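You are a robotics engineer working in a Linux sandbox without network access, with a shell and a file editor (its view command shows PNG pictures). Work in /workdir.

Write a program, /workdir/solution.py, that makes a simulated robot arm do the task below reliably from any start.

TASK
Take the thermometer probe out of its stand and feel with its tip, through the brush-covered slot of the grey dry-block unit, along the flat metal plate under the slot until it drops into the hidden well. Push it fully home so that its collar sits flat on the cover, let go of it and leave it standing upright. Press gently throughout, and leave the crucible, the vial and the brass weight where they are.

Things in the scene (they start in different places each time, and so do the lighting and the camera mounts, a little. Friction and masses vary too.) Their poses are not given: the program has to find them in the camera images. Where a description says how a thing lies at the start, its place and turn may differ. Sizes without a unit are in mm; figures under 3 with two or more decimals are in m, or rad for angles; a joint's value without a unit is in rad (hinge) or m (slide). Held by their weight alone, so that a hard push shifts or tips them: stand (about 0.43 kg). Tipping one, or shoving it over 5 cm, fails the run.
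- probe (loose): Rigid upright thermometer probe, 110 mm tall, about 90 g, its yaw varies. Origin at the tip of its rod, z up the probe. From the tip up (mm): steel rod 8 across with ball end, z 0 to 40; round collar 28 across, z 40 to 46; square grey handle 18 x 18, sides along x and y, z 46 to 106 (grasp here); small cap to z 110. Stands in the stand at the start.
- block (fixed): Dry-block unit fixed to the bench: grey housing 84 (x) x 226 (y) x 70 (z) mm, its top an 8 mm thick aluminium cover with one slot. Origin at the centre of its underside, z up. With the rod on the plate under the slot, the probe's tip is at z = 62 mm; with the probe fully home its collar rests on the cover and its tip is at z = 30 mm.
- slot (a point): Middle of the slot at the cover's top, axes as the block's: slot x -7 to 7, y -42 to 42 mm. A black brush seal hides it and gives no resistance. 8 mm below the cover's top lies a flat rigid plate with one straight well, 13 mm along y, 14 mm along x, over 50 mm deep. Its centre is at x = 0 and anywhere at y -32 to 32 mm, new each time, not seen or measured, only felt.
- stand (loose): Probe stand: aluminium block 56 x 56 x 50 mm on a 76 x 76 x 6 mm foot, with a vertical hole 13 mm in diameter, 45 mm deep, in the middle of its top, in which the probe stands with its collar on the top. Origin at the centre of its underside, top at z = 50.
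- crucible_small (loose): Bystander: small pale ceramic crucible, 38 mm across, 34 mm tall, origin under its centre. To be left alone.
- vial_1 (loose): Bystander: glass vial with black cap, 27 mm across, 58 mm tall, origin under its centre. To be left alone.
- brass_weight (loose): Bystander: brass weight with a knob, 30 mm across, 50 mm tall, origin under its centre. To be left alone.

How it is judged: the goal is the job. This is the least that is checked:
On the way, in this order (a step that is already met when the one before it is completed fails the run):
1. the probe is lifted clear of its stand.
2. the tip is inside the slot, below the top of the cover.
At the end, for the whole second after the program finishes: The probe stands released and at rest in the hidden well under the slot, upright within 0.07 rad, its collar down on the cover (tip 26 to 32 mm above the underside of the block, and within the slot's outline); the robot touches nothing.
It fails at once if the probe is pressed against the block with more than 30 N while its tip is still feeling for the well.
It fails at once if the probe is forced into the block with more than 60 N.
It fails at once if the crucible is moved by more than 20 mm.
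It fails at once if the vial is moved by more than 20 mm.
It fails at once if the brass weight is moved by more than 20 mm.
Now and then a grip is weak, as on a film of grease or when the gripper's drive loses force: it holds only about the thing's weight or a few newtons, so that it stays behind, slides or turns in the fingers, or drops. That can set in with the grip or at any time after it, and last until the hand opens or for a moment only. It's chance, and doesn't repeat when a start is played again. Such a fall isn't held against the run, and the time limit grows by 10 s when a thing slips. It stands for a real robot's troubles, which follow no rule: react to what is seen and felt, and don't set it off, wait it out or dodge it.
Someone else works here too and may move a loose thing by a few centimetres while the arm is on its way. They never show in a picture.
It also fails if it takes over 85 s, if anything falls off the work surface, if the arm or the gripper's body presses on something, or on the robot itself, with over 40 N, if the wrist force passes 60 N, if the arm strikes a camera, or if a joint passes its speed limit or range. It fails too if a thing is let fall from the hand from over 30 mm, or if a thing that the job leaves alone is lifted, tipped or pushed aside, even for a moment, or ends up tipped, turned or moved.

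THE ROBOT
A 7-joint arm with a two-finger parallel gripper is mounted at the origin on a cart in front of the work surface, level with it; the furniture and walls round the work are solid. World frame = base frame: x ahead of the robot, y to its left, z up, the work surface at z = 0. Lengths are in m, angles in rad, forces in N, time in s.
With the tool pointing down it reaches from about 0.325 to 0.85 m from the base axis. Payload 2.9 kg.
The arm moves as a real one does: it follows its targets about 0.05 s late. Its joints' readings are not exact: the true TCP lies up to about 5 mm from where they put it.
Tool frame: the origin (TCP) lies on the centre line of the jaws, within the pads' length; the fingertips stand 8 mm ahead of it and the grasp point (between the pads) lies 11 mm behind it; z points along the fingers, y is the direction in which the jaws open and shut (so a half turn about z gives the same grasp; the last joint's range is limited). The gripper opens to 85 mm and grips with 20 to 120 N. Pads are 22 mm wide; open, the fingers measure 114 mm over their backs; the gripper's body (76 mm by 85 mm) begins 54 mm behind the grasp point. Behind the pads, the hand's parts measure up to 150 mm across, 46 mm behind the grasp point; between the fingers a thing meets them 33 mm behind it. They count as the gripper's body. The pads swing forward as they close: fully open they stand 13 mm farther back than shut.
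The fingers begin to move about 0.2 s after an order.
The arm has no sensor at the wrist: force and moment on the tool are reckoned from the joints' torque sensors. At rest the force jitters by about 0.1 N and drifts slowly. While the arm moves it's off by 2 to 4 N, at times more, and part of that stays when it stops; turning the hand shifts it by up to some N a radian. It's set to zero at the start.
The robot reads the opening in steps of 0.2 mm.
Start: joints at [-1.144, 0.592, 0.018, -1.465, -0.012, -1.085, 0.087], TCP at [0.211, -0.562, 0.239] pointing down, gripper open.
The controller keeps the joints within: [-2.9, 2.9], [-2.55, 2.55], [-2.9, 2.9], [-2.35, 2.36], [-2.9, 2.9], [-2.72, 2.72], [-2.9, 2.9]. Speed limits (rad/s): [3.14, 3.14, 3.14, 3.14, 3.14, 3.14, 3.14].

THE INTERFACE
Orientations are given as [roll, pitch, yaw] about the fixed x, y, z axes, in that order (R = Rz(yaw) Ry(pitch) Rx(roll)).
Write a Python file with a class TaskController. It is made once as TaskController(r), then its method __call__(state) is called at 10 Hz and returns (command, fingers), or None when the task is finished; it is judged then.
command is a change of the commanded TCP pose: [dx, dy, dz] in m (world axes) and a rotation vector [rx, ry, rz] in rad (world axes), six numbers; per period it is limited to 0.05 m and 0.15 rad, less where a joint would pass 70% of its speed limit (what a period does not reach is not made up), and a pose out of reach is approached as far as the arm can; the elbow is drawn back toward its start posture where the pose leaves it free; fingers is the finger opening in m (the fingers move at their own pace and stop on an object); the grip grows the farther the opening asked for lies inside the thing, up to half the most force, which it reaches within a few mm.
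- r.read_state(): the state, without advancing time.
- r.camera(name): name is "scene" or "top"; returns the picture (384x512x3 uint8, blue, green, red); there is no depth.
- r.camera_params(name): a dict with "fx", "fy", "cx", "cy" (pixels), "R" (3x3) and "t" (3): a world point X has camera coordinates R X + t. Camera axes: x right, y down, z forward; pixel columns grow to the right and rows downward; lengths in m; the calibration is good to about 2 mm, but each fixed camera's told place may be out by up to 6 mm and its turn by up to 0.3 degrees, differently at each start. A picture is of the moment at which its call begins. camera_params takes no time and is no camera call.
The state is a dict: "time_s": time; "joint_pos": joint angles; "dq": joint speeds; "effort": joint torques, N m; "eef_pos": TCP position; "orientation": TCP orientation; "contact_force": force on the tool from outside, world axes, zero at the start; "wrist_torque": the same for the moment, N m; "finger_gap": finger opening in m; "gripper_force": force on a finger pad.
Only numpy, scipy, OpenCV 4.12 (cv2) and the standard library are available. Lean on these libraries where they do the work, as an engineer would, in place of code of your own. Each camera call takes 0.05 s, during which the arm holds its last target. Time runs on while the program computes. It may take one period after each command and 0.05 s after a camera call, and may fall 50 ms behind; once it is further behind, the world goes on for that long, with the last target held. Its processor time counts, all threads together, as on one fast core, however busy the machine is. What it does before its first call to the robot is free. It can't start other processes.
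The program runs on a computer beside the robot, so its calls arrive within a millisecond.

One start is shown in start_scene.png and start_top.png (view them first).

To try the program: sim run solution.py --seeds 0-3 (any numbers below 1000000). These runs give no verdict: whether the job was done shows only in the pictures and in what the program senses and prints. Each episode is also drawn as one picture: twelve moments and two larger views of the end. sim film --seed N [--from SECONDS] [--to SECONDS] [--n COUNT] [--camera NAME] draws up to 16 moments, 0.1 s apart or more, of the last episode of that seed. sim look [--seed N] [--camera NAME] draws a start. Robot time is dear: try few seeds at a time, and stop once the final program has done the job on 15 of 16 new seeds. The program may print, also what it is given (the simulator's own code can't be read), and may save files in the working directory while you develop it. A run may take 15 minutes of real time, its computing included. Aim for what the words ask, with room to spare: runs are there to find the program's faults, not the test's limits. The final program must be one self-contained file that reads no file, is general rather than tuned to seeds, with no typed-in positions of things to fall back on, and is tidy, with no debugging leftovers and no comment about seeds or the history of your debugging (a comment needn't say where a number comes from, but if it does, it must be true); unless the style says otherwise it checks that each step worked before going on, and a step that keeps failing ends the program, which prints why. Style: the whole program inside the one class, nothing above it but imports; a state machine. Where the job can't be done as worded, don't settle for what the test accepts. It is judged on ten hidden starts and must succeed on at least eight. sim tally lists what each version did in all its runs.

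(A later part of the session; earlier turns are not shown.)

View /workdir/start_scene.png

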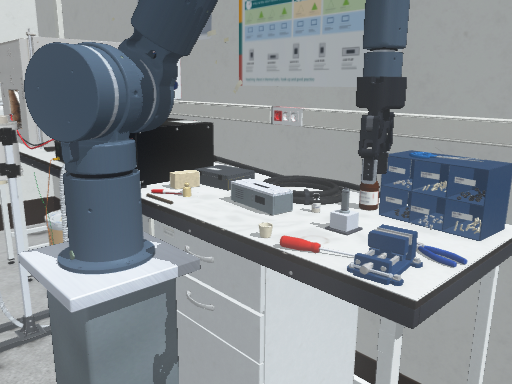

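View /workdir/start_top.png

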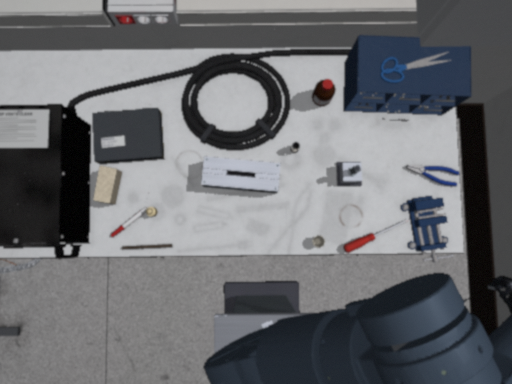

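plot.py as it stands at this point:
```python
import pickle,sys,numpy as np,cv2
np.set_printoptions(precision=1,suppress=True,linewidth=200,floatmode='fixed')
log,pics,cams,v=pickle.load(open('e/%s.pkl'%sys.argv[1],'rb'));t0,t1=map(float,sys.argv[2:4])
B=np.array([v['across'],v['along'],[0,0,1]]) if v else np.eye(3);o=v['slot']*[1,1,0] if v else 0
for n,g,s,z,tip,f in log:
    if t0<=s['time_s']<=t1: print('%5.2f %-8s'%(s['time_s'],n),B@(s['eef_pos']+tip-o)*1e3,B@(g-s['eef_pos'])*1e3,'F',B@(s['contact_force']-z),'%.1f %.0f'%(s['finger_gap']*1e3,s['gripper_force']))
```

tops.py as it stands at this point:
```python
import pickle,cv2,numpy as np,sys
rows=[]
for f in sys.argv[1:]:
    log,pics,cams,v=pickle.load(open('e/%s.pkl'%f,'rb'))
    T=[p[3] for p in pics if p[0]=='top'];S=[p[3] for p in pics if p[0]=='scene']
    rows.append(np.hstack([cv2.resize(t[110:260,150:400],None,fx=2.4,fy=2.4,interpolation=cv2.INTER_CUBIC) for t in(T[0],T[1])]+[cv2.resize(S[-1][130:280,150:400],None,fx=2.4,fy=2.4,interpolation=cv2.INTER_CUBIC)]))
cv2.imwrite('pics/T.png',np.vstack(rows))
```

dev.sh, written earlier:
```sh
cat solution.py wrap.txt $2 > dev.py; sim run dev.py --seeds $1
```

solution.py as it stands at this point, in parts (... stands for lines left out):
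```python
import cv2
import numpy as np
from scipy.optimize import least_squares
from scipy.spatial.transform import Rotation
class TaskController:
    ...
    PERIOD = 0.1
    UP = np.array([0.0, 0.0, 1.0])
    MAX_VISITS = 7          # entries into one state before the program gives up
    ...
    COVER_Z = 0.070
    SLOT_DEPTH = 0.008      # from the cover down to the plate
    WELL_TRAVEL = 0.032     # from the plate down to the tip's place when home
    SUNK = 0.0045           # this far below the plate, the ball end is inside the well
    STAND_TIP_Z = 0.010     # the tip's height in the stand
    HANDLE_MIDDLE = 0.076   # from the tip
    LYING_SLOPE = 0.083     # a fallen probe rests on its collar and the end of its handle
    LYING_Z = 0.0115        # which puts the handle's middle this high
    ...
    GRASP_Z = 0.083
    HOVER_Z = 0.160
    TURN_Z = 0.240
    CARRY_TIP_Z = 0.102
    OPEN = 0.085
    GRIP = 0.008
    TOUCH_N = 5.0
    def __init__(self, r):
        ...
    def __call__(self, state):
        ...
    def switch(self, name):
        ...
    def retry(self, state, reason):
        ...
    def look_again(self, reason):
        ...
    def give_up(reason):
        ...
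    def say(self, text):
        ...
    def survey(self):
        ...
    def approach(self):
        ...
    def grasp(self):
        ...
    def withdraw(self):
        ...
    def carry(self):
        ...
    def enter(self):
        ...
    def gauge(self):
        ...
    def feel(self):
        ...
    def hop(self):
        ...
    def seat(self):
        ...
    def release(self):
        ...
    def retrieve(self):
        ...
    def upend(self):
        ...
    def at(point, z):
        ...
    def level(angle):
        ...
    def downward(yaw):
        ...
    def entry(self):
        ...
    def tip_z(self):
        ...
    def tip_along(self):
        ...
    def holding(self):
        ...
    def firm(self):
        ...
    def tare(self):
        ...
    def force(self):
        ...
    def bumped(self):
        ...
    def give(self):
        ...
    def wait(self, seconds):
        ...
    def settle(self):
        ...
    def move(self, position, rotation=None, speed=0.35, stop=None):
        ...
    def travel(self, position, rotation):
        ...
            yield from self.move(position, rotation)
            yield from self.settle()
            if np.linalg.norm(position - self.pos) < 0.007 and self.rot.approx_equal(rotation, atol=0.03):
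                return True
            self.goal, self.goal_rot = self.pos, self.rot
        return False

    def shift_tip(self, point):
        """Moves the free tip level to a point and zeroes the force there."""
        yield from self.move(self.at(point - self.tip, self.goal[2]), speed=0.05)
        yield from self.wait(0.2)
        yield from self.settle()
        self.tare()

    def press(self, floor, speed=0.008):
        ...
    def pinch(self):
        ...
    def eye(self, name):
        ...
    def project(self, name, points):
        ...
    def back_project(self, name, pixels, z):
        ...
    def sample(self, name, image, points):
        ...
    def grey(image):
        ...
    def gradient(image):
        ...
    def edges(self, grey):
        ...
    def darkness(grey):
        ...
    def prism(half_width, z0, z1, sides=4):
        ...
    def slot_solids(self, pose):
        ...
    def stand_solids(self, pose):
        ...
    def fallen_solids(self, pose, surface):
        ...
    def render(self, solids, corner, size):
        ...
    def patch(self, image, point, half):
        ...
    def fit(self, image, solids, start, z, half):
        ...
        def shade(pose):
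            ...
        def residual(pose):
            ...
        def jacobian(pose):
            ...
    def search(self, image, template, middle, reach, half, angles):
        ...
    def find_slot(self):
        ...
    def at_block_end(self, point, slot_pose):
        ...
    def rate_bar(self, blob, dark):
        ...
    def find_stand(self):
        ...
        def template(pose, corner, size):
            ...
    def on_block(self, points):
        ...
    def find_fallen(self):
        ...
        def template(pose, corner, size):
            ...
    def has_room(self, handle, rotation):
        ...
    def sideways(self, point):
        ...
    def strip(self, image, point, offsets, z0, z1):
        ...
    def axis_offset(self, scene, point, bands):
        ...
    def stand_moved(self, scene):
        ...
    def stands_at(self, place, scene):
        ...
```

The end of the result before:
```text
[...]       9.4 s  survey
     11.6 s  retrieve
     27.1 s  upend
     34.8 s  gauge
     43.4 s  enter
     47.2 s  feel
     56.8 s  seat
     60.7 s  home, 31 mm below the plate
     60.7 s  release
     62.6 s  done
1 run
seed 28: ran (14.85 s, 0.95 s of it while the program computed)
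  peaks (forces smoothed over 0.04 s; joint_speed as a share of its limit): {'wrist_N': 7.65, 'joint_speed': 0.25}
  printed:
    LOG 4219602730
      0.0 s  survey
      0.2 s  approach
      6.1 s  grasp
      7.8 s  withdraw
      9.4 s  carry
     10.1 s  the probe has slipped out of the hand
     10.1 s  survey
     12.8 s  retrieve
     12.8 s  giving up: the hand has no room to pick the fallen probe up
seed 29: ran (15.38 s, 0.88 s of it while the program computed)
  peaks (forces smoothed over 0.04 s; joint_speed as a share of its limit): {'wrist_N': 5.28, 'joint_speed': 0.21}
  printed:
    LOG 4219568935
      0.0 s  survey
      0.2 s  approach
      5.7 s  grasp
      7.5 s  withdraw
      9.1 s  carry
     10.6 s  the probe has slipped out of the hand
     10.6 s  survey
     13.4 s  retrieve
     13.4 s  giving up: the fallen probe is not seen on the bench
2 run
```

```bash
cd /workdir; python3 plot.py 4144887252 17.5 21 | awk 'NR%2==0'; python3 tops.py 4219602730 4219568935; cp pics/T.png pics/U.png; cp $(ls -t pics/film*_23.png | head -1) pics/S.png
```

View /workdir/pics/U.png

View /workdir/pics/S.png

```text
17.64 feel     [ -2.0 -26.0  61.5] [ 2.0  3.0 -0.0] F [ 1.6 -0.6  7.9] 18.4 59
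17.84 feel     [ -2.4 -25.2  61.2] [2.4 3.5 0.9] F [ 0.2 -2.2 14.3] 18.4 60
18.04 feel     [ -2.5 -24.7  61.2] [2.5 3.6 2.0] F [-0.2 -2.9 15.7] 18.4 60
18.24 feel     [ -2.4 -23.7  61.3] [2.4 3.2 2.6] F [-1.5 -3.8 11.8] 18.4 59
18.44 feel     [ -2.5 -22.6  61.4] [2.4 3.3 2.5] F [-0.4 -3.8  8.6] 18.4 59
18.64 feel     [ -2.3 -20.5  61.6] [2.2 3.1 2.3] F [-1.5 -1.3  1.5] 18.4 59
18.84 feel     [ -1.5 -19.1  61.2] [1.4 1.7 0.0] F [-0.4  1.4  9.1] 18.4 59
19.04 hop      [ -1.3 -19.1  60.7] [1.2 2.3 0.6] F [-0.4 -1.6 -0.9] 18.0 3
19.24 hop      [ -1.5 -18.9  61.7] [1.4 2.1 1.7] F [ 0.7  0.7 -0.2] 18.0 3
19.44 hop      [ -1.7 -16.8  62.4] [1.6 1.7 1.0] F [-0.2  0.6 -0.8] 18.0 3
19.64 hop      [ -1.6 -16.5  62.5] [ 1.5  1.4 -0.7] F [-1.7  0.6 -2.0] 18.0 3
19.84 hop      [ -1.7 -16.4  62.5] [ 1.6  1.3 -2.3] F [-0.9  0.8 -1.7] 18.0 3
20.04 hop      [ -0.8 -16.0  62.2] [ 0.7  0.9 -3.6] F [ 0.0 -0.6 -0.3] 18.0 3
20.24 hop      [ -0.1 -14.3  58.9] [-0.0 -0.7 -1.9] F [ 0.5  1.0 -0.8] 18.0 3
20.44 hop      [  0.5 -14.2  57.2] [-0.6 -0.9 -1.8] F [-1.0  0.6  0.4] 18.0 3
20.64 seat     [ -0.9 -15.1  54.9] [ 0.8  0.1 -1.1] F [-0.1  0.8  0.8] 18.0 3
20.84 seat     [ -1.1 -15.2  53.2] [ 1.0  0.1 -1.0] F [-0.3  2.2  1.2] 18.0 3
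```

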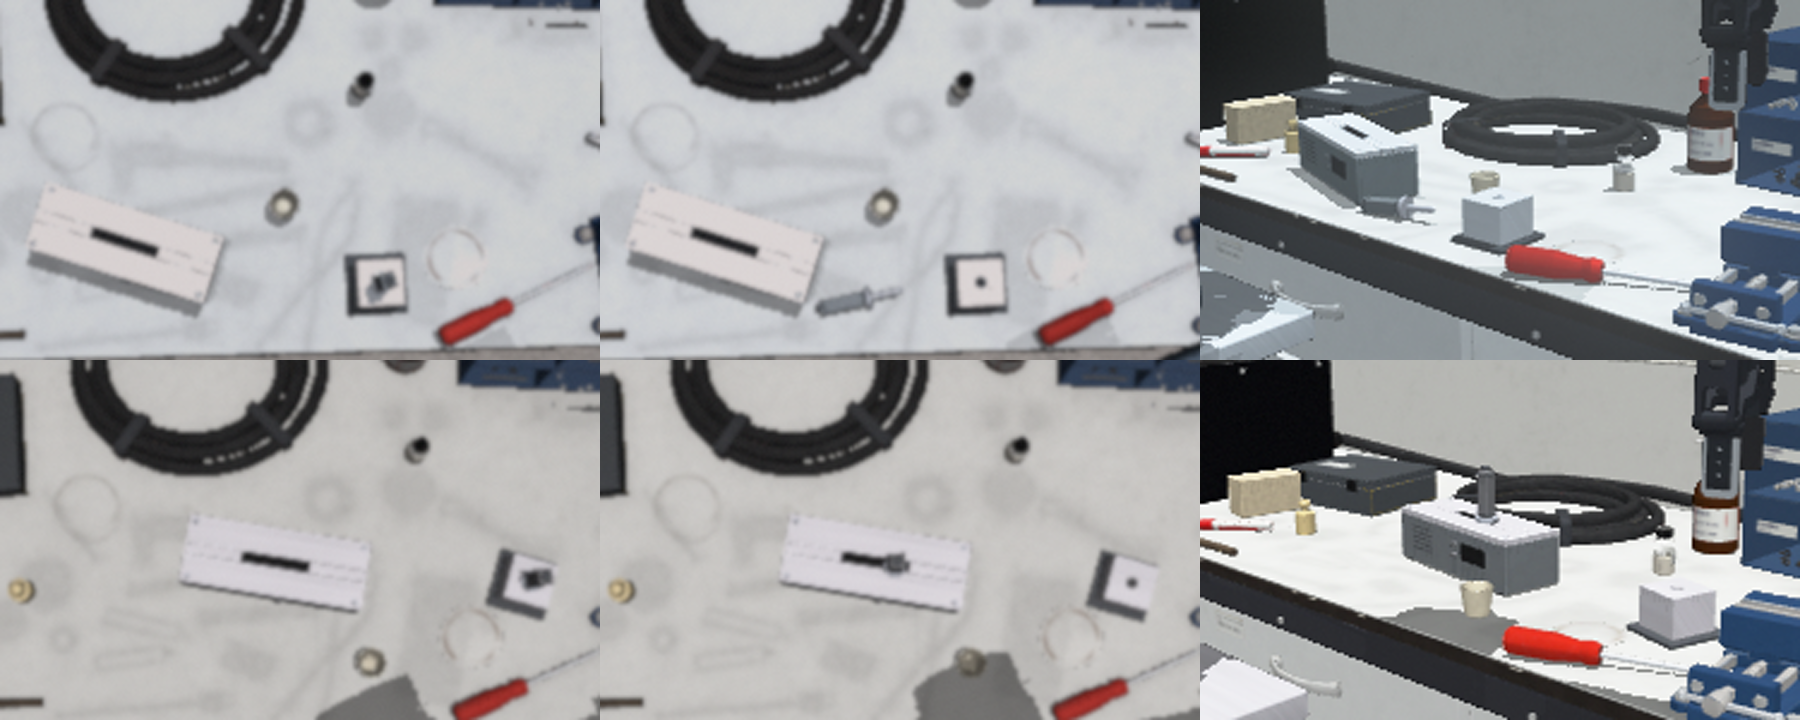

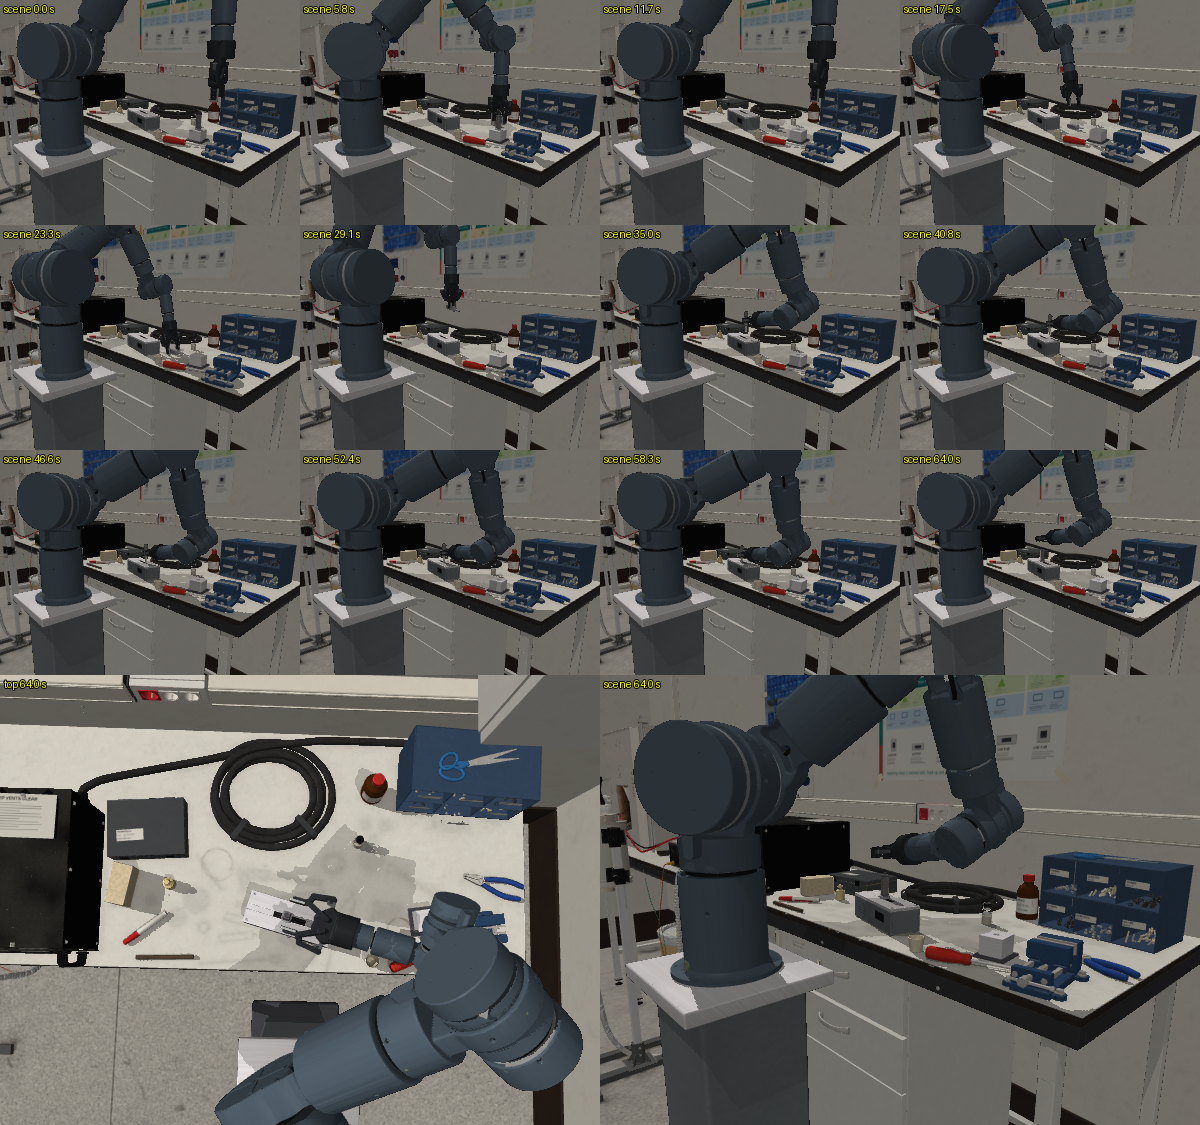

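```bash
cd /workdir; sed -n 1,345p solution.py; awk 'length>120' solution.py; python3 -m pyflakes solution.py 2>&1 | head -3; wc -l solution.py
```

```bash
cd /workdir; cat > hop.txt <<'E'
_B2=TaskController
class TaskController(_B2):
    def firm(s): return super().firm() and s.name!='feel'
E
cat > off.txt <<'E'
_B2=TaskController
class TaskController(_B2):
    def entry(s): return super().entry()+.009*s.across
E
(bash dev.sh 8-8 hop.txt; bash dev.sh 9-9 off.txt) | grep -v drawn
```

```text
import cv2
import numpy as np
from scipy.optimize import least_squares
from scipy.spatial.transform import Rotation


class TaskController:
    """Moves the thermometer probe from its stand into the hidden well of the dry block.

    A state machine. Each state is a generator that yields one motion command a period and
    returns the name of the next state:

        survey -> approach -> grasp -> withdraw -> carry -> enter -> feel -> seat -> release

    'gauge' finds the tip's height again when it is in doubt, and 'hop' takes over from 'feel' when
    sliding fails. If the probe leaves the hand, the machine goes back to 'survey'; a fallen probe
    is picked up by 'retrieve' and 'upend'.
    """

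    PERIOD = 0.1
    UP = np.array([0.0, 0.0, 1.0])
    MAX_VISITS = 7          # entries into one state before the program gives up

    # The things (m, rad)
    COVER_Z = 0.070
    SLOT_DEPTH = 0.008      # from the cover down to the plate
    WELL_TRAVEL = 0.032     # from the plate down to the tip's place when home
    SUNK = 0.0045           # this far below the plate, the ball end is inside the well
    STAND_TIP_Z = 0.010     # the tip's height in the stand
    HANDLE_MIDDLE = 0.076   # from the tip
    LYING_SLOPE = 0.083     # a fallen probe rests on its collar and the end of its handle
    LYING_Z = 0.0115        # which puts the handle's middle this high

    # The hand (m, N)
    GRASP_Z = 0.083
    HOVER_Z = 0.160
    TURN_Z = 0.240
    CARRY_TIP_Z = 0.102
    OPEN = 0.085
    GRIP = 0.008
    TOUCH_N = 5.0

    def __init__(self, r):
        self.r = r
        self.cams = {name: r.camera_params(name) for name in ("top", "scene")}
        empty_handed = (self.survey, self.approach, self.grasp, self.retrieve, self.release)
        loaded = (self.withdraw, self.upend, self.carry, self.enter, self.gauge, self.feel,
                  self.hop, self.seat)
        self.states = {state.__name__: state for state in empty_handed + loaded}
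        self.loaded = {state.__name__ for state in loaded}
        self.visits = dict.fromkeys(self.states, 0)
        self.name = None            # the current state
        self.steps = None           # its generator
        self.fingers = self.OPEN
        self.forces = []            # the latest force readings
        self.zero = np.zeros(3)     # the force reading with nothing touched
        self.tip = np.zeros(3)      # from the TCP to the probe's tip, world axes
        self.slot = None
        self.reference = None       # the latest top view with the probe in its stand

    def __call__(self, state):
        self.state = state
        self.pos = np.array(state["eef_pos"])
        self.rot = Rotation.from_euler("xyz", state["orientation"])
        self.forces = self.forces[-4:] + [np.array(state["contact_force"])]
        if self.name is None:
            self.goal, self.goal_rot = self.park = self.pos, self.rot
            self.switch("survey")
        elif self.name in self.loaded and not self.holding():
            self.switch(self.retry("survey", "the probe has slipped out of the hand"))
        while self.steps is not None:
            try:
                command = np.r_[next(self.steps), 0, 0, 0][:6]
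            except StopIteration as finished:
                self.switch(finished.value)
                continue
            self.goal = self.goal + command[:3]
            self.goal_rot = Rotation.from_rotvec(command[3:]) * self.goal_rot
            return command, self.fingers
        return None

    def switch(self, name):
        """Enters a state; any other name ends the program."""
        if self.visits.get(name) == self.MAX_VISITS:
            name = self.give_up(f"'{name}' keeps failing")
        self.say(name)
        self.name, self.steps = name, None
        if name in self.states:
            self.visits[name] += 1
            self.steps = self.states[name]()

    def retry(self, state, reason):
        self.say(reason)
        return state

    def look_again(self, reason):
        """Surveys again with the arm parked a little higher, which shifts its shadow."""
        self.park = (self.park[0] + 0.03 * self.UP, self.park[1])
        return self.retry("survey", reason)

    @staticmethod
    def give_up(reason):
        return f"giving up: {reason}"

    def say(self, text):
        print(f"{self.state['time_s']:5.1f} s  {text}")

    # ---------------------------------------------------------------- states

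    def survey(self):
        """With the arm parked out of the view, finds the slot, the stand and the probe."""
        self.fingers = self.OPEN
        if self.pos[2] < self.HOVER_Z:
            yield from self.wait(0.5)
            yield from self.move(self.at(self.goal, self.HOVER_Z + 0.03))
        yield from self.travel(*self.park)
        self.top = self.grey(self.r.camera("top"))
        self.scene = self.r.camera("scene")
        if self.slot is None:
            self.slot, self.yaw = self.find_slot()
            if self.slot is None:
                return self.look_again("the slot is not seen")
            self.across, self.along = self.level(self.yaw), self.level(self.yaw + np.pi / 2)
        stand, occupied = self.find_stand()
        if occupied:
            self.stand, self.reference = stand, self.top
            return "approach"
        if self.reference is None:
            return self.look_again("the probe is not seen in its stand")
        return "retrieve"

    def approach(self):
        """Lines the hand up with the probe in the scene view and lowers it round the handle."""
        if not (yield from self.travel(self.at(self.stand, self.HOVER_Z), self.downward(self.yaw))):
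            return self.retry("survey", "the arm did not reach the stand")
        scene = self.r.camera("scene")
        if self.stand_moved(scene):
            return self.retry("survey", "the stand has been moved")
        wrist_bands = [(self.pos[2] + 0.125, self.pos[2] + 0.21, 0.025, 0.042)]
        stand_bands = [(0.015, 0.045, 0.026, 0.042), (0.06, 0.11, 0.008, 0.014)]
        self.correction = (self.axis_offset(self.scene, self.stand, stand_bands)
                           - self.axis_offset(scene, self.pos, wrist_bands))
        target = self.stand + self.correction
        yield from self.move(self.at(target, 0.135))
        self.tare()
        if not (yield from self.move(self.at(target, self.GRASP_Z), speed=0.05, stop=self.bumped)):
            yield 0.008 * self.UP
            return self.retry("survey", "the fingers met something")
        yield from self.settle()
        if self.stand_moved(self.r.camera("scene")):
            return self.retry("survey", "the stand has been moved")
        return "grasp"

    def grasp(self):
        """Closes on the handle with the jaws along the slot's direction, and checks the grip."""
        yield from self.pinch()
        if not self.holding():
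            return self.retry("survey", "the fingers missed the handle")
        if not self.firm():
            return self.retry("grasp", "the grip is weak")
        # The jaws centre the probe along the slot. Across it the probe stays where the top camera
        # saw it, so that camera's error cancels between the stand and the slot.
        self.tip = (self.across * (self.across @ (self.stand - self.pos))
                    - self.along * (self.along @ self.correction)
                    + self.UP * (self.STAND_TIP_Z - self.pos[2]))
        self.cover, self.gauged = self.COVER_Z, False
        return "withdraw"

    def withdraw(self):
        """Draws the probe out of the stand, or puts it back if the grip weakens inside the hole."""
        self.tare()
        for _ in range(4):  # breaks the joints' friction before speeding up
            yield 0.001 * self.UP
        clear = yield from self.move(self.at(self.goal, self.CARRY_TIP_Z - self.tip[2]), speed=0.12,
                                     stop=lambda: not self.firm() and self.tip_z() < 0.04)
        if clear:
            return "carry"
        yield from self.wait(0.3)
        yield from self.press(self.STAND_TIP_Z + 0.002)
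        return self.retry("survey", "the grip weakened in the stand")

    def carry(self):
        """Takes the tip over one end of the slot."""
        yield from self.move(self.at(self.entry(), self.CARRY_TIP_Z) - self.tip)
        return "enter"

    def enter(self):
        """Lowers the tip through the brush, and tries to either side if it lands on the cover."""
        self.plate = self.cover - self.SLOT_DEPTH
        for offset in (0.0, 0.005, -0.005, 0.010, -0.010, 0.015, -0.015):
            yield from self.shift_tip(self.entry() + offset * self.across)
            if not (yield from self.press(self.plate - 0.010)):
                return "seat"
            if self.tip_z() < self.plate + 0.003:
                return "feel"
            if not self.gauged:
                return self.retry("gauge", "the tip stopped above the plate")
            yield from self.move(self.at(self.goal, self.cover + 0.006 - self.tip[2]))
        return self.retry("gauge", "the slot was not found")

    def gauge(self):
        """Touches the cover beside the slot, to learn how far the tip hangs below the hand."""
        yield from self.move(self.goal + 2 * self.SLOT_DEPTH * self.UP)
        yield from self.shift_tip(self.entry() + 0.024 * self.across)
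        if not (yield from self.press(self.COVER_Z - 0.030)):
            return self.give_up("the tip did not meet the cover")
        self.cover, self.gauged = self.tip_z(), True
        yield from self.move(self.goal + 0.006 * self.UP)
        return "enter"

    def feel(self):
        """Slides the tip along the plate under a light load until it sinks into the well."""
        self.plate = self.tip_z()
        start, pace = self.tip_along(), 0.0
        while self.tip_z() > self.plate - self.SUNK:
            if not self.firm():
                return self.retry("hop", "the grip is too weak to drag the tip")
            force = self.force()
            if force @ self.along < -9.0 or self.tip_along() > 0.040:
                yield from self.move(self.goal - 0.003 * self.along)
                if self.tip_along() - start > 0.008:
                    return self.retry("hop", "the tip slid to the end of the slot")
                yield from self.move(self.goal + self.WELL_TRAVEL * self.UP, speed=0.05)
                return self.retry("gauge", "the tip cannot slide")
            # A sticking joint lets the commanded height run ahead of the real one. Unchecked,
            # that would make the tip jump over the well once the load comes off.
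            lead = self.goal[2] - self.pos[2]
            rise = np.clip(0.00007 * (force[2] - 6.0), -0.0005, 0.001)
            if lead > 0.001 and force[2] < 14.0:
                rise = -lead if force[2] < 3.0 else min(rise, 0.0)
            if 2.0 < force[2] < 12.0:
                pace = min(pace + 0.0002, 0.001)
            elif force[2] > 18.0 or (force[2] <= 2.0 and self.tip_z() > self.plate - 0.0005):
                pace = 0.0
            else:
                pace = 0.0003
            yield pace * self.along + rise * self.UP + self.across * (self.across @ self.give())
        yield 0.001 * self.along
        return "seat"

    def hop(self):
        """Tries the plate point by point: slower than sliding, but it puts no drag on the tip."""
        start, step, end = self.tip_along(), 0.004, 0.037
        for stops in (np.arange(start + step, end, step), np.arange(start - step, -end, -step)):
            for stop in stops:
                yield from self.move(self.at(self.goal, self.plate + 0.002 - self.tip[2]))
                aim = (self.goal + self.tip - self.slot) @ self.along
                yield from self.move(self.goal + (stop - aim) * self.along, speed=0.04)
                if np.sign(stop - start) * (self.force() @ self.along) < -9.0:  # the slot's end
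                    break
                if not (yield from self.press(self.plate - self.SUNK)):
                    return "seat"
        return self.retry("gauge", "the well was not found")

    def seat(self):
        """Pushes the probe down the well until its collar bears on the cover."""
        home = self.plate - self.WELL_TRAVEL
        touched = yield from self.press(home + 0.005)
        if not touched:
            touched = yield from self.press(home - 0.025, speed=0.005)
        if not touched:
            return self.give_up("the collar did not meet the cover")
        if self.tip_z() > home + 0.008:
            return self.retry("feel", "the probe stopped short of home")
        self.say(f"home, {1000 * (self.plate - self.tip_z()):.0f} mm below the plate")
        return "release"

    def release(self):
        """Lets go, lifts the hand clear and checks that the probe is left standing."""
        place = self.pos + self.tip
        self.fingers = 0.06
        yield from self.wait(0.7)
        yield from self.move(self.goal + 0.1 * self.UP, speed=0.15)
        yield from self.wait(0.2)
        if not self.stands_at(place, self.r.camera("scene")):
            return self.give_up("the probe is not seen standing in the block")
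        return "done"

    def retrieve(self):
        """Picks a fallen probe up, with the hand leaning toward its cap."""
        found = self.find_fallen()
        if found is None:
            return self.give_up("the fallen probe is not seen on the bench")
        handle, heading = found  # the handle's middle on the surface, and the way from tip to cap
        # Of the two equal grasps, takes the one that leaves the last joint room for 'upend'.
        swing = np.angle(np.exp(1j * (self.yaw + np.pi / 2 - heading)))
        yaw = self.yaw + np.copysign(np.pi / 2, swing) - swing
        hinge = self.level(heading + np.pi / 2)
        for lean in np.radians([45, 30, 15]):
            rotation = Rotation.from_rotvec(lean * hinge) * self.downward(yaw)
            if self.has_room(handle, rotation):
                break
        else:
            return self.give_up("the hand has no room to pick the fallen probe up")
        target = handle + self.correction
        self.fingers, self.tip = 0.058, np.zeros(3)
        yield from self.travel(self.at(target, self.TURN_Z), self.downward(yaw))
        if not (yield from self.travel(self.at(target, 0.15), rotation)):
            return self.retry("survey", "the arm did not reach the fallen probe")
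        self.tare()
        reach = 0.001 * np.cos(lean) + 0.011 * np.sin(lean)  # of the fingertips below the TCP
        yield from self.move(target + (reach + 0.026) * self.UP, speed=0.08, stop=self.bumped)
        yield from self.shift_tip(target)
        touched = yield from self.press(target[2] + reach - 0.008)
        surface = self.pos[2] - reach
        yield from self.move(self.goal + 0.018 * self.UP)
        if not touched:
            return self.give_up("the probe has fallen off the bench")
        if surface > target[2] + 0.008:
            return self.retry("survey", "the fingers did not come down beside the fallen probe")
        swing_room = 0.002 + 0.007 * np.cos(lean)  # the pads swing forward as they close
        yield from self.move(self.at(self.goal, surface + reach + swing_room), speed=0.02)
        yield from self.settle()
        for _ in range(3):
            yield from self.pinch()
            if self.firm() or not self.holding():
                break
        if not (self.holding() and self.firm()):
            return self.retry("survey", "no firm hold on the fallen probe")
        lying = Rotation.from_rotvec((np.pi / 2 + self.LYING_SLOPE) * hinge)
        tip = self.at(self.pos, surface + self.LYING_Z) - lying.apply(self.HANDLE_MIDDLE * self.UP)
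        spin = Rotation.from_rotvec(swing * self.UP)
        self.tip = (spin * lying.inv()).apply(tip - self.pos)
        self.upend_path = (self.downward(yaw), self.downward(yaw + swing), spin * lying.inv() * rotation)
        return "upend"

    def upend(self):
        """Turns the retrieved probe upright over the slot; the hand then leans along the slot."""
        yield from self.move(self.at(self.goal, 0.15), speed=0.2)
        for rotation in self.upend_path:
            if not (yield from self.travel(self.at(self.entry() - self.tip, self.TURN_Z), rotation)):
                return self.give_up("the arm cannot turn the probe upright")
        yield from self.move(self.at(self.entry(), self.COVER_Z + 0.016) - self.tip, speed=0.2)
        return "gauge"

    # ---------------------------------------------------------------- motion and touch

    @staticmethod
    def at(point, z):
        return np.array([point[0], point[1], z])

    @staticmethod
    def level(angle):
        return np.array([np.cos(angle), np.sin(angle), 0.0])

707 solution.py
```

```text
seed 8: ran (34.47 s, 0.42 s of it while the program computed)
  peaks (forces smoothed over 0.04 s; joint_speed as a share of its limit): {'wrist_N': 20.42, 'joint_speed': 0.2}
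  printed:
    LOG 4259305591
      0.0 s  survey
      0.2 s  approach
      5.8 s  grasp
      7.5 s  withdraw
      9.1 s  carry
     10.8 s  enter
     17.0 s  feel
     17.0 s  the grip is too weak to drag the tip
     17.0 s  hop
     27.4 s  seat
     31.1 s  home, 31 mm below the plate
     31.1 s  release
     33.0 s  done
1 run
seed 9: ran (44.11 s, 0.46 s of it while the program computed)
  peaks (forces smoothed over 0.04 s; joint_speed as a share of its limit): {'wrist_N': 18.43, 'joint_speed': 0.18}
  printed:
    LOG 4297124688
      0.0 s  survey
      0.2 s  approach
      5.9 s  grasp
      7.7 s  withdraw
      9.3 s  carry
     10.6 s  enter
     16.1 s  the tip stopped above the plate
     16.1 s  gauge
     20.4 s  enter
     29.9 s  feel
     36.9 s  seat
     40.8 s  home, 31 mm below the plate
     40.8 s  release
     42.7 s  done
1 run
```

```bash
cd /workdir; cat > e9.py <<'E'
exec(open('ed.py').read())
a=s.index('        yield from self.move(self.at(target, 0.135))');b=s.index('        return "grasp"\n')
s=s[:a]+'''        for z in (self.ABOVE_CAP_Z, self.GRASP_Z):
            if not (yield from self.descend(self.at(target, z))):
                return self.retry("survey", "the fingers met something")
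            if self.stand_moved(self.r.camera("scene")):
                return self.retry("survey", "the stand has been moved")
'''+s[b:]
s=s.replace('''    HOVER_Z = 0.160
''','''    ABOVE_CAP_Z = 0.130
    HOVER_Z = 0.160
''')
s=s.replace('''        self.tare()
        reach = 0.001''','''        reach = 0.001''').replace('''        yield from self.move(target + (reach + 0.026) * self.UP, speed=0.08, stop=self.bumped)
        yield from self.shift_tip(target)
''','''        if not (yield from self.descend(target + (reach + 0.026) * self.UP, speed=0.08)):
            return self.retry("survey", "the hand met something")
        self.tare()
''')
rep('bumped','')
s=s.replace('''    def shift_tip(''','''    def descend(self, position, speed=0.05):
        """Lowers the empty hand through what should be free space; backs off (False) on a bump."""
        self.tare()
        if not (yield from self.move(position, speed=speed, stop=lambda: self.force()[2] > 7.0)):
            yield 0.008 * self.UP
            return False
        yield from self.settle()
        return True

    def shift_tip(''')
s=s.replace('''        self.slot = None
        self.reference = None       # the latest top view with the probe in its stand
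''','''        self.slot = self.yaw = None         # the slot's middle and turn, from the top view
        self.along = self.across = None     # its axes
        self.stand = None                   # the stand's place, from the top view
        self.correction = None              # from places in the top view to the arm's own readings
        self.top = self.scene = None        # the latest survey's pictures
        self.reference = None               # the latest top view with the probe in its stand
        self.cover = self.plate = None      # tip_z() with the tip on the cover and on the plate
        self.gauged = False                 # whether self.cover has been felt
        self.upend_path = ()
''')
s=re.sub(r'\n\n\n+(    )',r'\n\n\1',s)
save()
E
python3 e9.py; grep -c '' solution.py; grep -o 'def [a-z_]*' solution.py | sort | uniq -d; sed -n '358,$p' solution.py
cat > weak.txt <<'E'
_B2=TaskController
class TaskController(_B2):
    on=False
    def __call__(s,st):
        o=super().__call__(st)
        if s.name=='enter' and s.tip_z()<.067: s.on=True
        if s.name in('release','survey'): s.on=False
        if o is not None and s.on: return o[0],0.01805
        return o
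E
bash dev.sh 6-6 weak.txt
```

```text
718
def template

    def tip_z(self):
        return self.pos[2] + self.tip[2]

    def tip_along(self):
        return (self.pos + self.tip - self.slot) @ self.along

    def holding(self):
        return 0.014 < self.state["finger_gap"] < 0.028

    def firm(self):
        return self.state["gripper_force"] > 35.0

    def tare(self):
        self.zero = np.mean(self.forces, axis=0)

    def force(self):
        return self.forces[-1] - self.zero

    def give(self):
        """A level step that yields to a sideways force."""
        force = self.at(self.force(), 0.0)
        size = np.linalg.norm(force)
        return force / max(size, 1e-6) * np.clip(0.00015 * (size - 3.0), 0, 0.001)

    def wait(self, seconds):
        for _ in range(round(seconds / self.PERIOD)):
            yield np.zeros(3)

    def settle(self):
        yield from self.wait(0.2)
        for _ in range(6):
            if np.linalg.norm(self.goal - self.pos) < 0.0015:
                return
            yield np.zeros(3)

    def move(self, position, rotation=None, speed=0.35, stop=None):
        """A smooth straight move; returns False if stop() cut it short."""
        shift = position - self.goal
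        turn = np.zeros(3) if rotation is None else (rotation * self.goal_rot.inv()).as_rotvec()
        distance = np.linalg.norm(shift)
        acceleration, turn_speed = 0.8, 0.9
        seconds = max(1.5 * distance / speed, np.sqrt(6 * distance / acceleration),
                      1.5 * np.linalg.norm(turn) / turn_speed)
        progress = np.linspace(0, 1, int(np.ceil(seconds / self.PERIOD - 1e-3)) + 1)
        for share in np.diff(3 * progress**2 - 2 * progress**3):
            if stop is not None and stop():
                return False
            yield np.r_[shift, turn] * share
        return True

    def travel(self, position, rotation):
        """A long move that makes up what the arm's limits cut off; returns whether it arrived."""
        for _ in range(3):
            yield from self.move(position, rotation)
            yield from self.settle()
            if np.linalg.norm(position - self.pos) < 0.007 and self.rot.approx_equal(rotation, atol=0.03):
                return True
            self.goal, self.goal_rot = self.pos, self.rot
        return False

    def descend(self, position, speed=0.05):
        """Lowers the empty hand through what should be free space; backs off (False) on a bump."""
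        self.tare()
        if not (yield from self.move(position, speed=speed, stop=lambda: self.force()[2] > 7.0)):
            yield 0.008 * self.UP
            return False
        yield from self.settle()
        return True

    def shift_tip(self, point):
        """Moves the free tip level to a point and zeroes the force there."""
        yield from self.move(self.at(point - self.tip, self.goal[2]), speed=0.05)
        yield from self.wait(0.2)
        yield from self.settle()
        self.tare()

    def press(self, floor, speed=0.008):
        """Lowers the tip until it bears on something (True) or reaches the floor height (False)."""
        while self.tip_z() > floor:
            if self.force()[2] < self.TOUCH_N:
                yield self.give() - speed * self.PERIOD * self.UP
                continue
            for _ in range(3):  # eases any overshoot off and sees whether the force lasts
                yield self.give() + np.clip(0.00005 * (self.force()[2] - 8.0), 0, 0.002) * self.UP
            if np.mean(self.forces[-3:], axis=0)[2] - self.zero[2] > self.TOUCH_N - 1.0:
                return True
        return False

    def pinch(self):
        """Takes a fresh grip on the handle, closing slowly over the last millimetres."""
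        self.fingers = 0.034
        yield from self.wait(0.5)
        for opening in np.linspace(0.030, self.GRIP, 6):
            self.fingers = opening
            yield np.zeros(3)
        yield from self.wait(0.6)

    # ---------------------------------------------------------------- camera geometry

    def eye(self, name):
        return -self.cams[name]["R"].T @ self.cams[name]["t"]

    def project(self, name, points):
        cam = self.cams[name]
        p = np.asarray(points) @ cam["R"].T + cam["t"]
        return p[..., :2] / p[..., 2:] * [cam["fx"], cam["fy"]] + [cam["cx"], cam["cy"]]

    def back_project(self, name, pixels, z):
        cam, eye = self.cams[name], self.eye(name)
        xy = (np.asarray(pixels, float) - [cam["cx"], cam["cy"]]) / [cam["fx"], cam["fy"]]
        rays = np.concatenate([xy, np.ones_like(xy[..., :1])], -1) @ cam["R"]
        return eye + rays * (z - eye[2]) / rays[..., 2:]

    def sample(self, name, image, points):
        """The image's values at a grid of world points."""
        pixels = self.project(name, points).astype(np.float32)
        return cv2.remap(image.astype(np.float32), pixels, None, cv2.INTER_LINEAR)

    @staticmethod
    def grey(image):
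        return cv2.cvtColor(image, cv2.COLOR_BGR2GRAY).astype(np.float32)

    @staticmethod
    def gradient(image):
        return np.dstack([cv2.Sobel(image, -1, 1, 0), cv2.Sobel(image, -1, 0, 1)])

    def edges(self, grey):
        """Signed edges that are much the same in light and in shadow."""
        return np.tanh(self.gradient(np.log(grey + 10).astype(np.float32)))

    @staticmethod
    def darkness(grey):
        """How much darker than its surroundings each small feature is, from 0 to 1."""
        dark = cv2.morphologyEx(grey, cv2.MORPH_BLACKHAT, np.ones((11, 11), np.uint8))
        return dark / (grey + dark + 1)

    # ---------------------------------------------------------------- top view

    @staticmethod
    def prism(half_width, z0, z1, sides=4):
        angles = (np.arange(sides) + 0.5) * 2 * np.pi / sides
        ring = half_width / np.cos(np.pi / sides) * np.c_[np.cos(angles), np.sin(angles)]
        return np.vstack([np.c_[ring, np.full(sides, z)] for z in (z0, z1)])

    def slot_solids(self, pose):
        """The brush of a slot at (x, y, yaw)."""
        brush = self.prism(1.0, 0.0, 0.0) * [0.007, 0.042, 0.0]
        return [Rotation.from_euler("z", pose[2]).apply(brush) + self.at(pose, self.COVER_Z)]

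    def stand_solids(self, pose):
        """Foot, sides, top and probe handle of a stand at (x, y, yaw)."""
        parts = (self.prism(0.038, 0.0, 0.006), self.prism(0.028, 0.006, 0.05),
                 self.prism(0.028, 0.05, 0.05), self.prism(0.0105, 0.056, 0.116, 8))
        turn = Rotation.from_euler("z", pose[2])
        return [turn.apply(part) + self.at(pose, 0.0) for part in parts]

    def fallen_solids(self, pose, surface):
        """Rod, collar and handle of a lying probe with its handle's middle at (x, y, heading)."""
        parts = (self.prism(0.004, 0.0, 0.04), self.prism(0.014, 0.04, 0.046, 8),
                 self.prism(0.009, 0.046, 0.108))
        turn = Rotation.from_euler("yz", [np.pi / 2 + self.LYING_SLOPE, pose[2]])
        return [turn.apply(part - self.HANDLE_MIDDLE * self.UP) + self.at(pose, surface + self.LYING_Z)
                for part in parts]

    def render(self, solids, corner, size):
        """The share of the background and of each convex solid in each pixel of a top-view patch."""
        grid = np.mgrid[:size, :size].T
        layers = [np.ones((size, size))]
        for solid in solids:
            hull = cv2.convexHull((self.project("top", solid) - corner).astype(np.float32))[:, 0]
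            sides = np.roll(hull, -1, 0) - hull
            normals = sides[:, ::-1] * [-1, 1] / np.linalg.norm(sides, axis=1, keepdims=True)
            depth = (grid @ normals.T - (normals * hull).sum(1)).min(-1)
            share = np.clip(0.5 + depth / 2, 0, 1)
            layers = [layer * (1 - share) for layer in layers] + [share]
        return np.stack(layers, -1)

    def patch(self, image, point, half):
        """A square of a top-view image round a world point, and its corner pixel."""
        centre = np.round(self.project("top", point))
        size = 2 * half + 1
        channels = [cv2.getRectSubPix(channel, (size, size), tuple(centre)) for channel in cv2.split(image)]
        return cv2.merge(channels), centre - half

    def fit(self, image, solids, start, z, half):
        """Fits the edges of solids(pose) to an image; returns the pose, the shades and the misfit."""
        patch, corner = self.patch(image, self.at(start, z), half)
        seen = self.gradient(patch).astype(float).ravel()

        def shade(pose):
            layers = self.render(solids(pose), corner, len(patch))[..., 1:]
            model = self.gradient(np.ascontiguousarray(layers)).reshape(seen.size, -1)
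            return model, np.linalg.lstsq(model, seen, rcond=None)[0]

        def residual(pose):
            model, shades = shade(pose)
            return (model @ shades - seen) / seen.std()

        def jacobian(pose):
            return np.stack([(residual(pose + d) - residual(pose - d)) / (2 * d.sum())
                             for d in np.diag([4e-4, 4e-4, 0.01])], 1)

        best = least_squares(residual, start, jacobian, x_scale=[0.002, 0.002, 0.05], loss="soft_l1",
                             f_scale=0.5, max_nfev=12, xtol=1e-3, ftol=1e-3)
        return best.x, shade(best.x)[1], best.cost

    def search(self, image, template, middle, reach, half, angles):
        """Best match to template(pose, corner, size) within reach pixels of a world point.

        Returns the score, the pixel to which the point is shifted, and the angle.
        """
        area, corner = self.patch(image, middle, half + reach)
        matches = []
        for angle in np.radians(angles):
            drawn = template(self.at(middle, angle), corner + reach, 2 * half + 1).astype(np.float32)
            _, score, _, where = cv2.minMaxLoc(cv2.matchTemplate(area, drawn, cv2.TM_CCOEFF_NORMED))
            matches.append((score, self.project("top", middle) + where - reach, angle))
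        return max(matches, key=lambda match: match[0])

    def find_slot(self):
        """Centre and yaw of the black bar that has the slot's size and lies in a plain, light cover."""
        dark = self.darkness(self.top)
        bars = []
        for threshold in (0.2, 0.3, 0.45):
            _, labels, stats, _ = cv2.connectedComponentsWithStats((dark > threshold).astype(np.uint8))
            area = stats[:, cv2.CC_STAT_AREA]
            bars += [self.rate_bar(labels == label, dark) for label in np.flatnonzero((area > 80) & (area < 320))]
        white = np.percentile(self.top, 85)
        bars = [(cost + 10 * shade / white, pose) for cost, shade, pose in bars if cost < 2.5]  # blacker is better
        # The shadow of the block's end can have the slot's size too.
        bars = [bar for bar in bars if not any(self.at_block_end(bar[1], pose) for _, pose in bars)]
        if not bars:
            return None, None
        _, start = min(bars, key=lambda bar: bar[0])
        pose, _, _ = self.fit(self.top, self.slot_solids, start, self.COVER_Z, 19)
        return self.at(pose, self.COVER_Z), pose[2]

    def at_block_end(self, point, slot_pose):
        across, along, _ = Rotation.from_euler("z", -slot_pose[2]).apply(self.at(point - slot_pose, 0.0))
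        return abs(across) < 0.03 and 0.10 < abs(along) < 0.14

    def rate_bar(self, blob, dark):
        """How unlike the slot a dark blob is, its grey level, and its (x, y, yaw) at the cover's height."""
        points = self.back_project("top", np.argwhere(blob)[:, ::-1], self.COVER_Z)
        centre = points.mean(0)
        spread, axes = np.linalg.eigh(np.cov(points[:, :2].T))
        width, length = np.sqrt(12 * abs(spread))
        along = self.at(axes[:, 1] * np.sign(axes[1, 1]), 0.0)
        across = np.cross(along, self.UP)
        cover = [[centre + a * across + b * along for a in (-0.028, -0.018, 0.018, 0.028)]
                 for b in np.linspace(-0.09, 0.09, 9)]
        shade = np.percentile(self.top[blob], 25)
        unlit = self.sample("top", self.top, cover) < 1.2 * shade
        cost = (abs(length - 0.084) / 0.008 + abs(width - 0.014) / 0.004
                + 15 * self.sample("top", dark, cover).mean() + 5 * unlit.mean())
        reachable = 0.325 < np.hypot(*centre[:2]) < 0.85
        return cost if reachable else np.inf, shade, self.at(centre, np.arctan2(across[1], across[0]))

    def find_stand(self):
        """The stand's place, and whether the probe is in it."""
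        def template(pose, corner, size):
            return self.edges(self.render(self.stand_solids(pose), corner, size) @ [190, 75, 80, 190, 85])

        edges, z = self.edges(self.top), 0.02
        tiles = [(x, y, z) for x in np.arange(0.36, 0.8, 0.12) for y in np.arange(-0.48, 0.49, 0.12)]
        matches = [self.search(edges, template, tile, 22, 18, range(-45, 45, 15)) for tile in tiles]
        score, pixel, yaw = max(matches, key=lambda match: match[0])
        if score < 0.56:
            return None, False
        start = self.at(self.back_project("top", pixel, z), yaw)
        pose, (foot, _, top, handle), _ = self.fit(self.top, self.stand_solids, start, z, 21)
        return self.at(pose, 0.0), top - handle > 0.42 * (top - foot)

    def on_block(self, points):
        offset = points - self.slot
        return (abs(offset @ self.across) < 0.046) & (abs(offset @ self.along) < 0.117)

    def find_fallen(self):
        """The middle of a lying probe's handle and its heading, from what has darkened in the view."""
        def template(pose, corner, size):
            return self.render(self.fallen_solids(pose, 0.0), corner, size) @ [0, 0.3, 0.6, 1]

        change = np.log((self.reference + 10) / (self.top + 10))
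        change = np.clip(change - np.median(change), -0.05, 0.5)
        middle = self.at(self.slot + self.stand, 2 * self.LYING_Z) / 2
        score, pixel, heading = self.search(change, template, middle, 130, 30, range(0, 360, 10))
        if score < 0.65:
            return None
        on_cover = self.on_block(self.back_project("top", pixel, self.COVER_Z + self.LYING_Z))
        surface = self.COVER_Z if on_cover else 0.0
        z = surface + self.LYING_Z
        point = self.back_project("top", pixel, z)
        fits = [self.fit(change, lambda pose: self.fallen_solids(pose, surface),
                         self.at(point, heading + flip), z, 30) for flip in (0, np.pi)]
        pose, _, _ = min(fits, key=lambda fit: fit[2])
        return self.at(pose, surface), pose[2]

    def has_room(self, handle, rotation):
        """Whether the hand can reach a lying probe without touching anything else."""
        wrist = handle + rotation.apply([0, 0, -0.38])
        if not all(0.33 < np.hypot(*point[:2]) < 0.82 for point in (handle, wrist)):
            return False
        # The hand's outline in the tool frame: half thickness, half width, distances behind the TCP.
        parts = ((0.014, 0.046, -0.008, 0.04), (0.020, 0.072, 0.055, 0.09), (0.042, 0.046, 0.065, 0.2))
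        hand = [[x, y, -z] for thick, wide, z0, z1 in parts for x in (-thick, 0, thick)
                for y in np.linspace(-wide, wide, 9) for z in np.linspace(z0, z1, 8)]
        points = handle + 0.015 * self.UP + rotation.apply(hand)
        fixed = np.maximum(self.top, self.reference)  # the view without the probe
        clutter = (self.darkness(fixed) > 0.3) | (fixed < 0.3 * np.percentile(fixed, 80))
        heights = 0.06 * self.sample("top", clutter, [points * [1, 1, 0] + 0.02 * self.UP])[0]
        heights[np.linalg.norm((points - self.stand)[:, :2], axis=1) < 0.05] = 0.05
        heights[self.on_block(points)] = self.COVER_Z
        return not np.any((heights > handle[2] + 0.005) & (points[:, 2] < heights))

    # ---------------------------------------------------------------- scene view

    def sideways(self, point):
        """The level direction that runs from left to right in the scene view at a point."""
        side = np.cross(point - self.eye("scene"), self.UP)
        return side / np.linalg.norm(side)

    def strip(self, image, point, offsets, z0, z1):
        """The scene view resampled on an upright plane through a point, one row for each height."""
        line = self.at(point, 0.0) + np.outer(offsets, self.sideways(point))
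        return self.sample("scene", image, [line + z * self.UP for z in np.arange(z0, z1, 0.003)])

    def axis_offset(self, scene, point, bands):
        """How far to the side of a point the scene view shows the axis of an upright, symmetric thing.

        Each band is (lowest z, highest z, least half width, greatest half width).
        """
        step, reach = 0.0005, 160
        shifts = np.arange(-40, 41)
        centres = reach + shifts[:, None]
        score = np.zeros(len(shifts))
        for z0, z1, r0, r1 in bands:
            strip = self.strip(scene, point, step * np.arange(-reach, reach + 1), z0, z1)
            edges = np.linalg.norm(cv2.Sobel(cv2.GaussianBlur(strip, (0, 0), 2), -1, 1, 0, ksize=1), axis=2)
            radii = np.arange(round(r0 / step), round(r1 / step))
            score += np.sqrt(edges[:, centres - radii] * edges[:, centres + radii]).sum(0).max(1)
        return shifts[score.argmax()] * step * self.sideways(point)

    def stand_moved(self, scene):
        """Whether the stand's foot has shifted in the scene view since the survey."""
        before, now = (self.edges(cv2.GaussianBlur(self.grey(image), (0, 0), 0.7))
                       for image in (self.scene, scene))
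        outline = self.project("scene", self.stand + self.prism(0.05, 0.0, 0.012, 8))
        u, v, w, h = cv2.boundingRect(outline.astype(np.float32))
        margin, zoom = 25, 5
        match = cv2.matchTemplate(now[v - margin:v + h + margin, u - margin:u + w + margin],
                                  before[v:v + h, u:u + w], cv2.TM_CCORR_NORMED)
        _, score, _, where = cv2.minMaxLoc(cv2.resize(match, None, fx=zoom, fy=zoom, interpolation=cv2.INTER_CUBIC))
        shift = (np.array(where) - zoom // 2) / zoom - margin
        return score < 0.45 or np.linalg.norm(shift) > 1.1

    def stands_at(self, place, scene):
        """Whether the scene view has gained an upright thing of the handle's size on the cover."""
        changed = cv2.absdiff(scene, self.scene).max(axis=2) > 5
        strip = self.strip(changed, place, 0.001 * np.arange(-25, 26), 0.095, 0.13)
        return np.convolve(strip.mean(0), np.ones(14) / 14, "valid").max() > 0.4
seed 6: ran (28.61 s, 0.46 s of it while the program computed)
  peaks (forces smoothed over 0.04 s; joint_speed as a share of its limit): {'wrist_N': 5.85, 'joint_speed': 0.18}
  printed:
    LOG 4364301785
      0.0 s  survey
      0.2 s  approach
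      7.3 s  grasp
      9.0 s  withdraw
     10.6 s  carry
     12.0 s  enter
     19.1 s  seat
     27.2 s  giving up: the collar did not meet the cover
seed 6 drawn, picture: /workdir/pics/film_44_6.png
1 run
```

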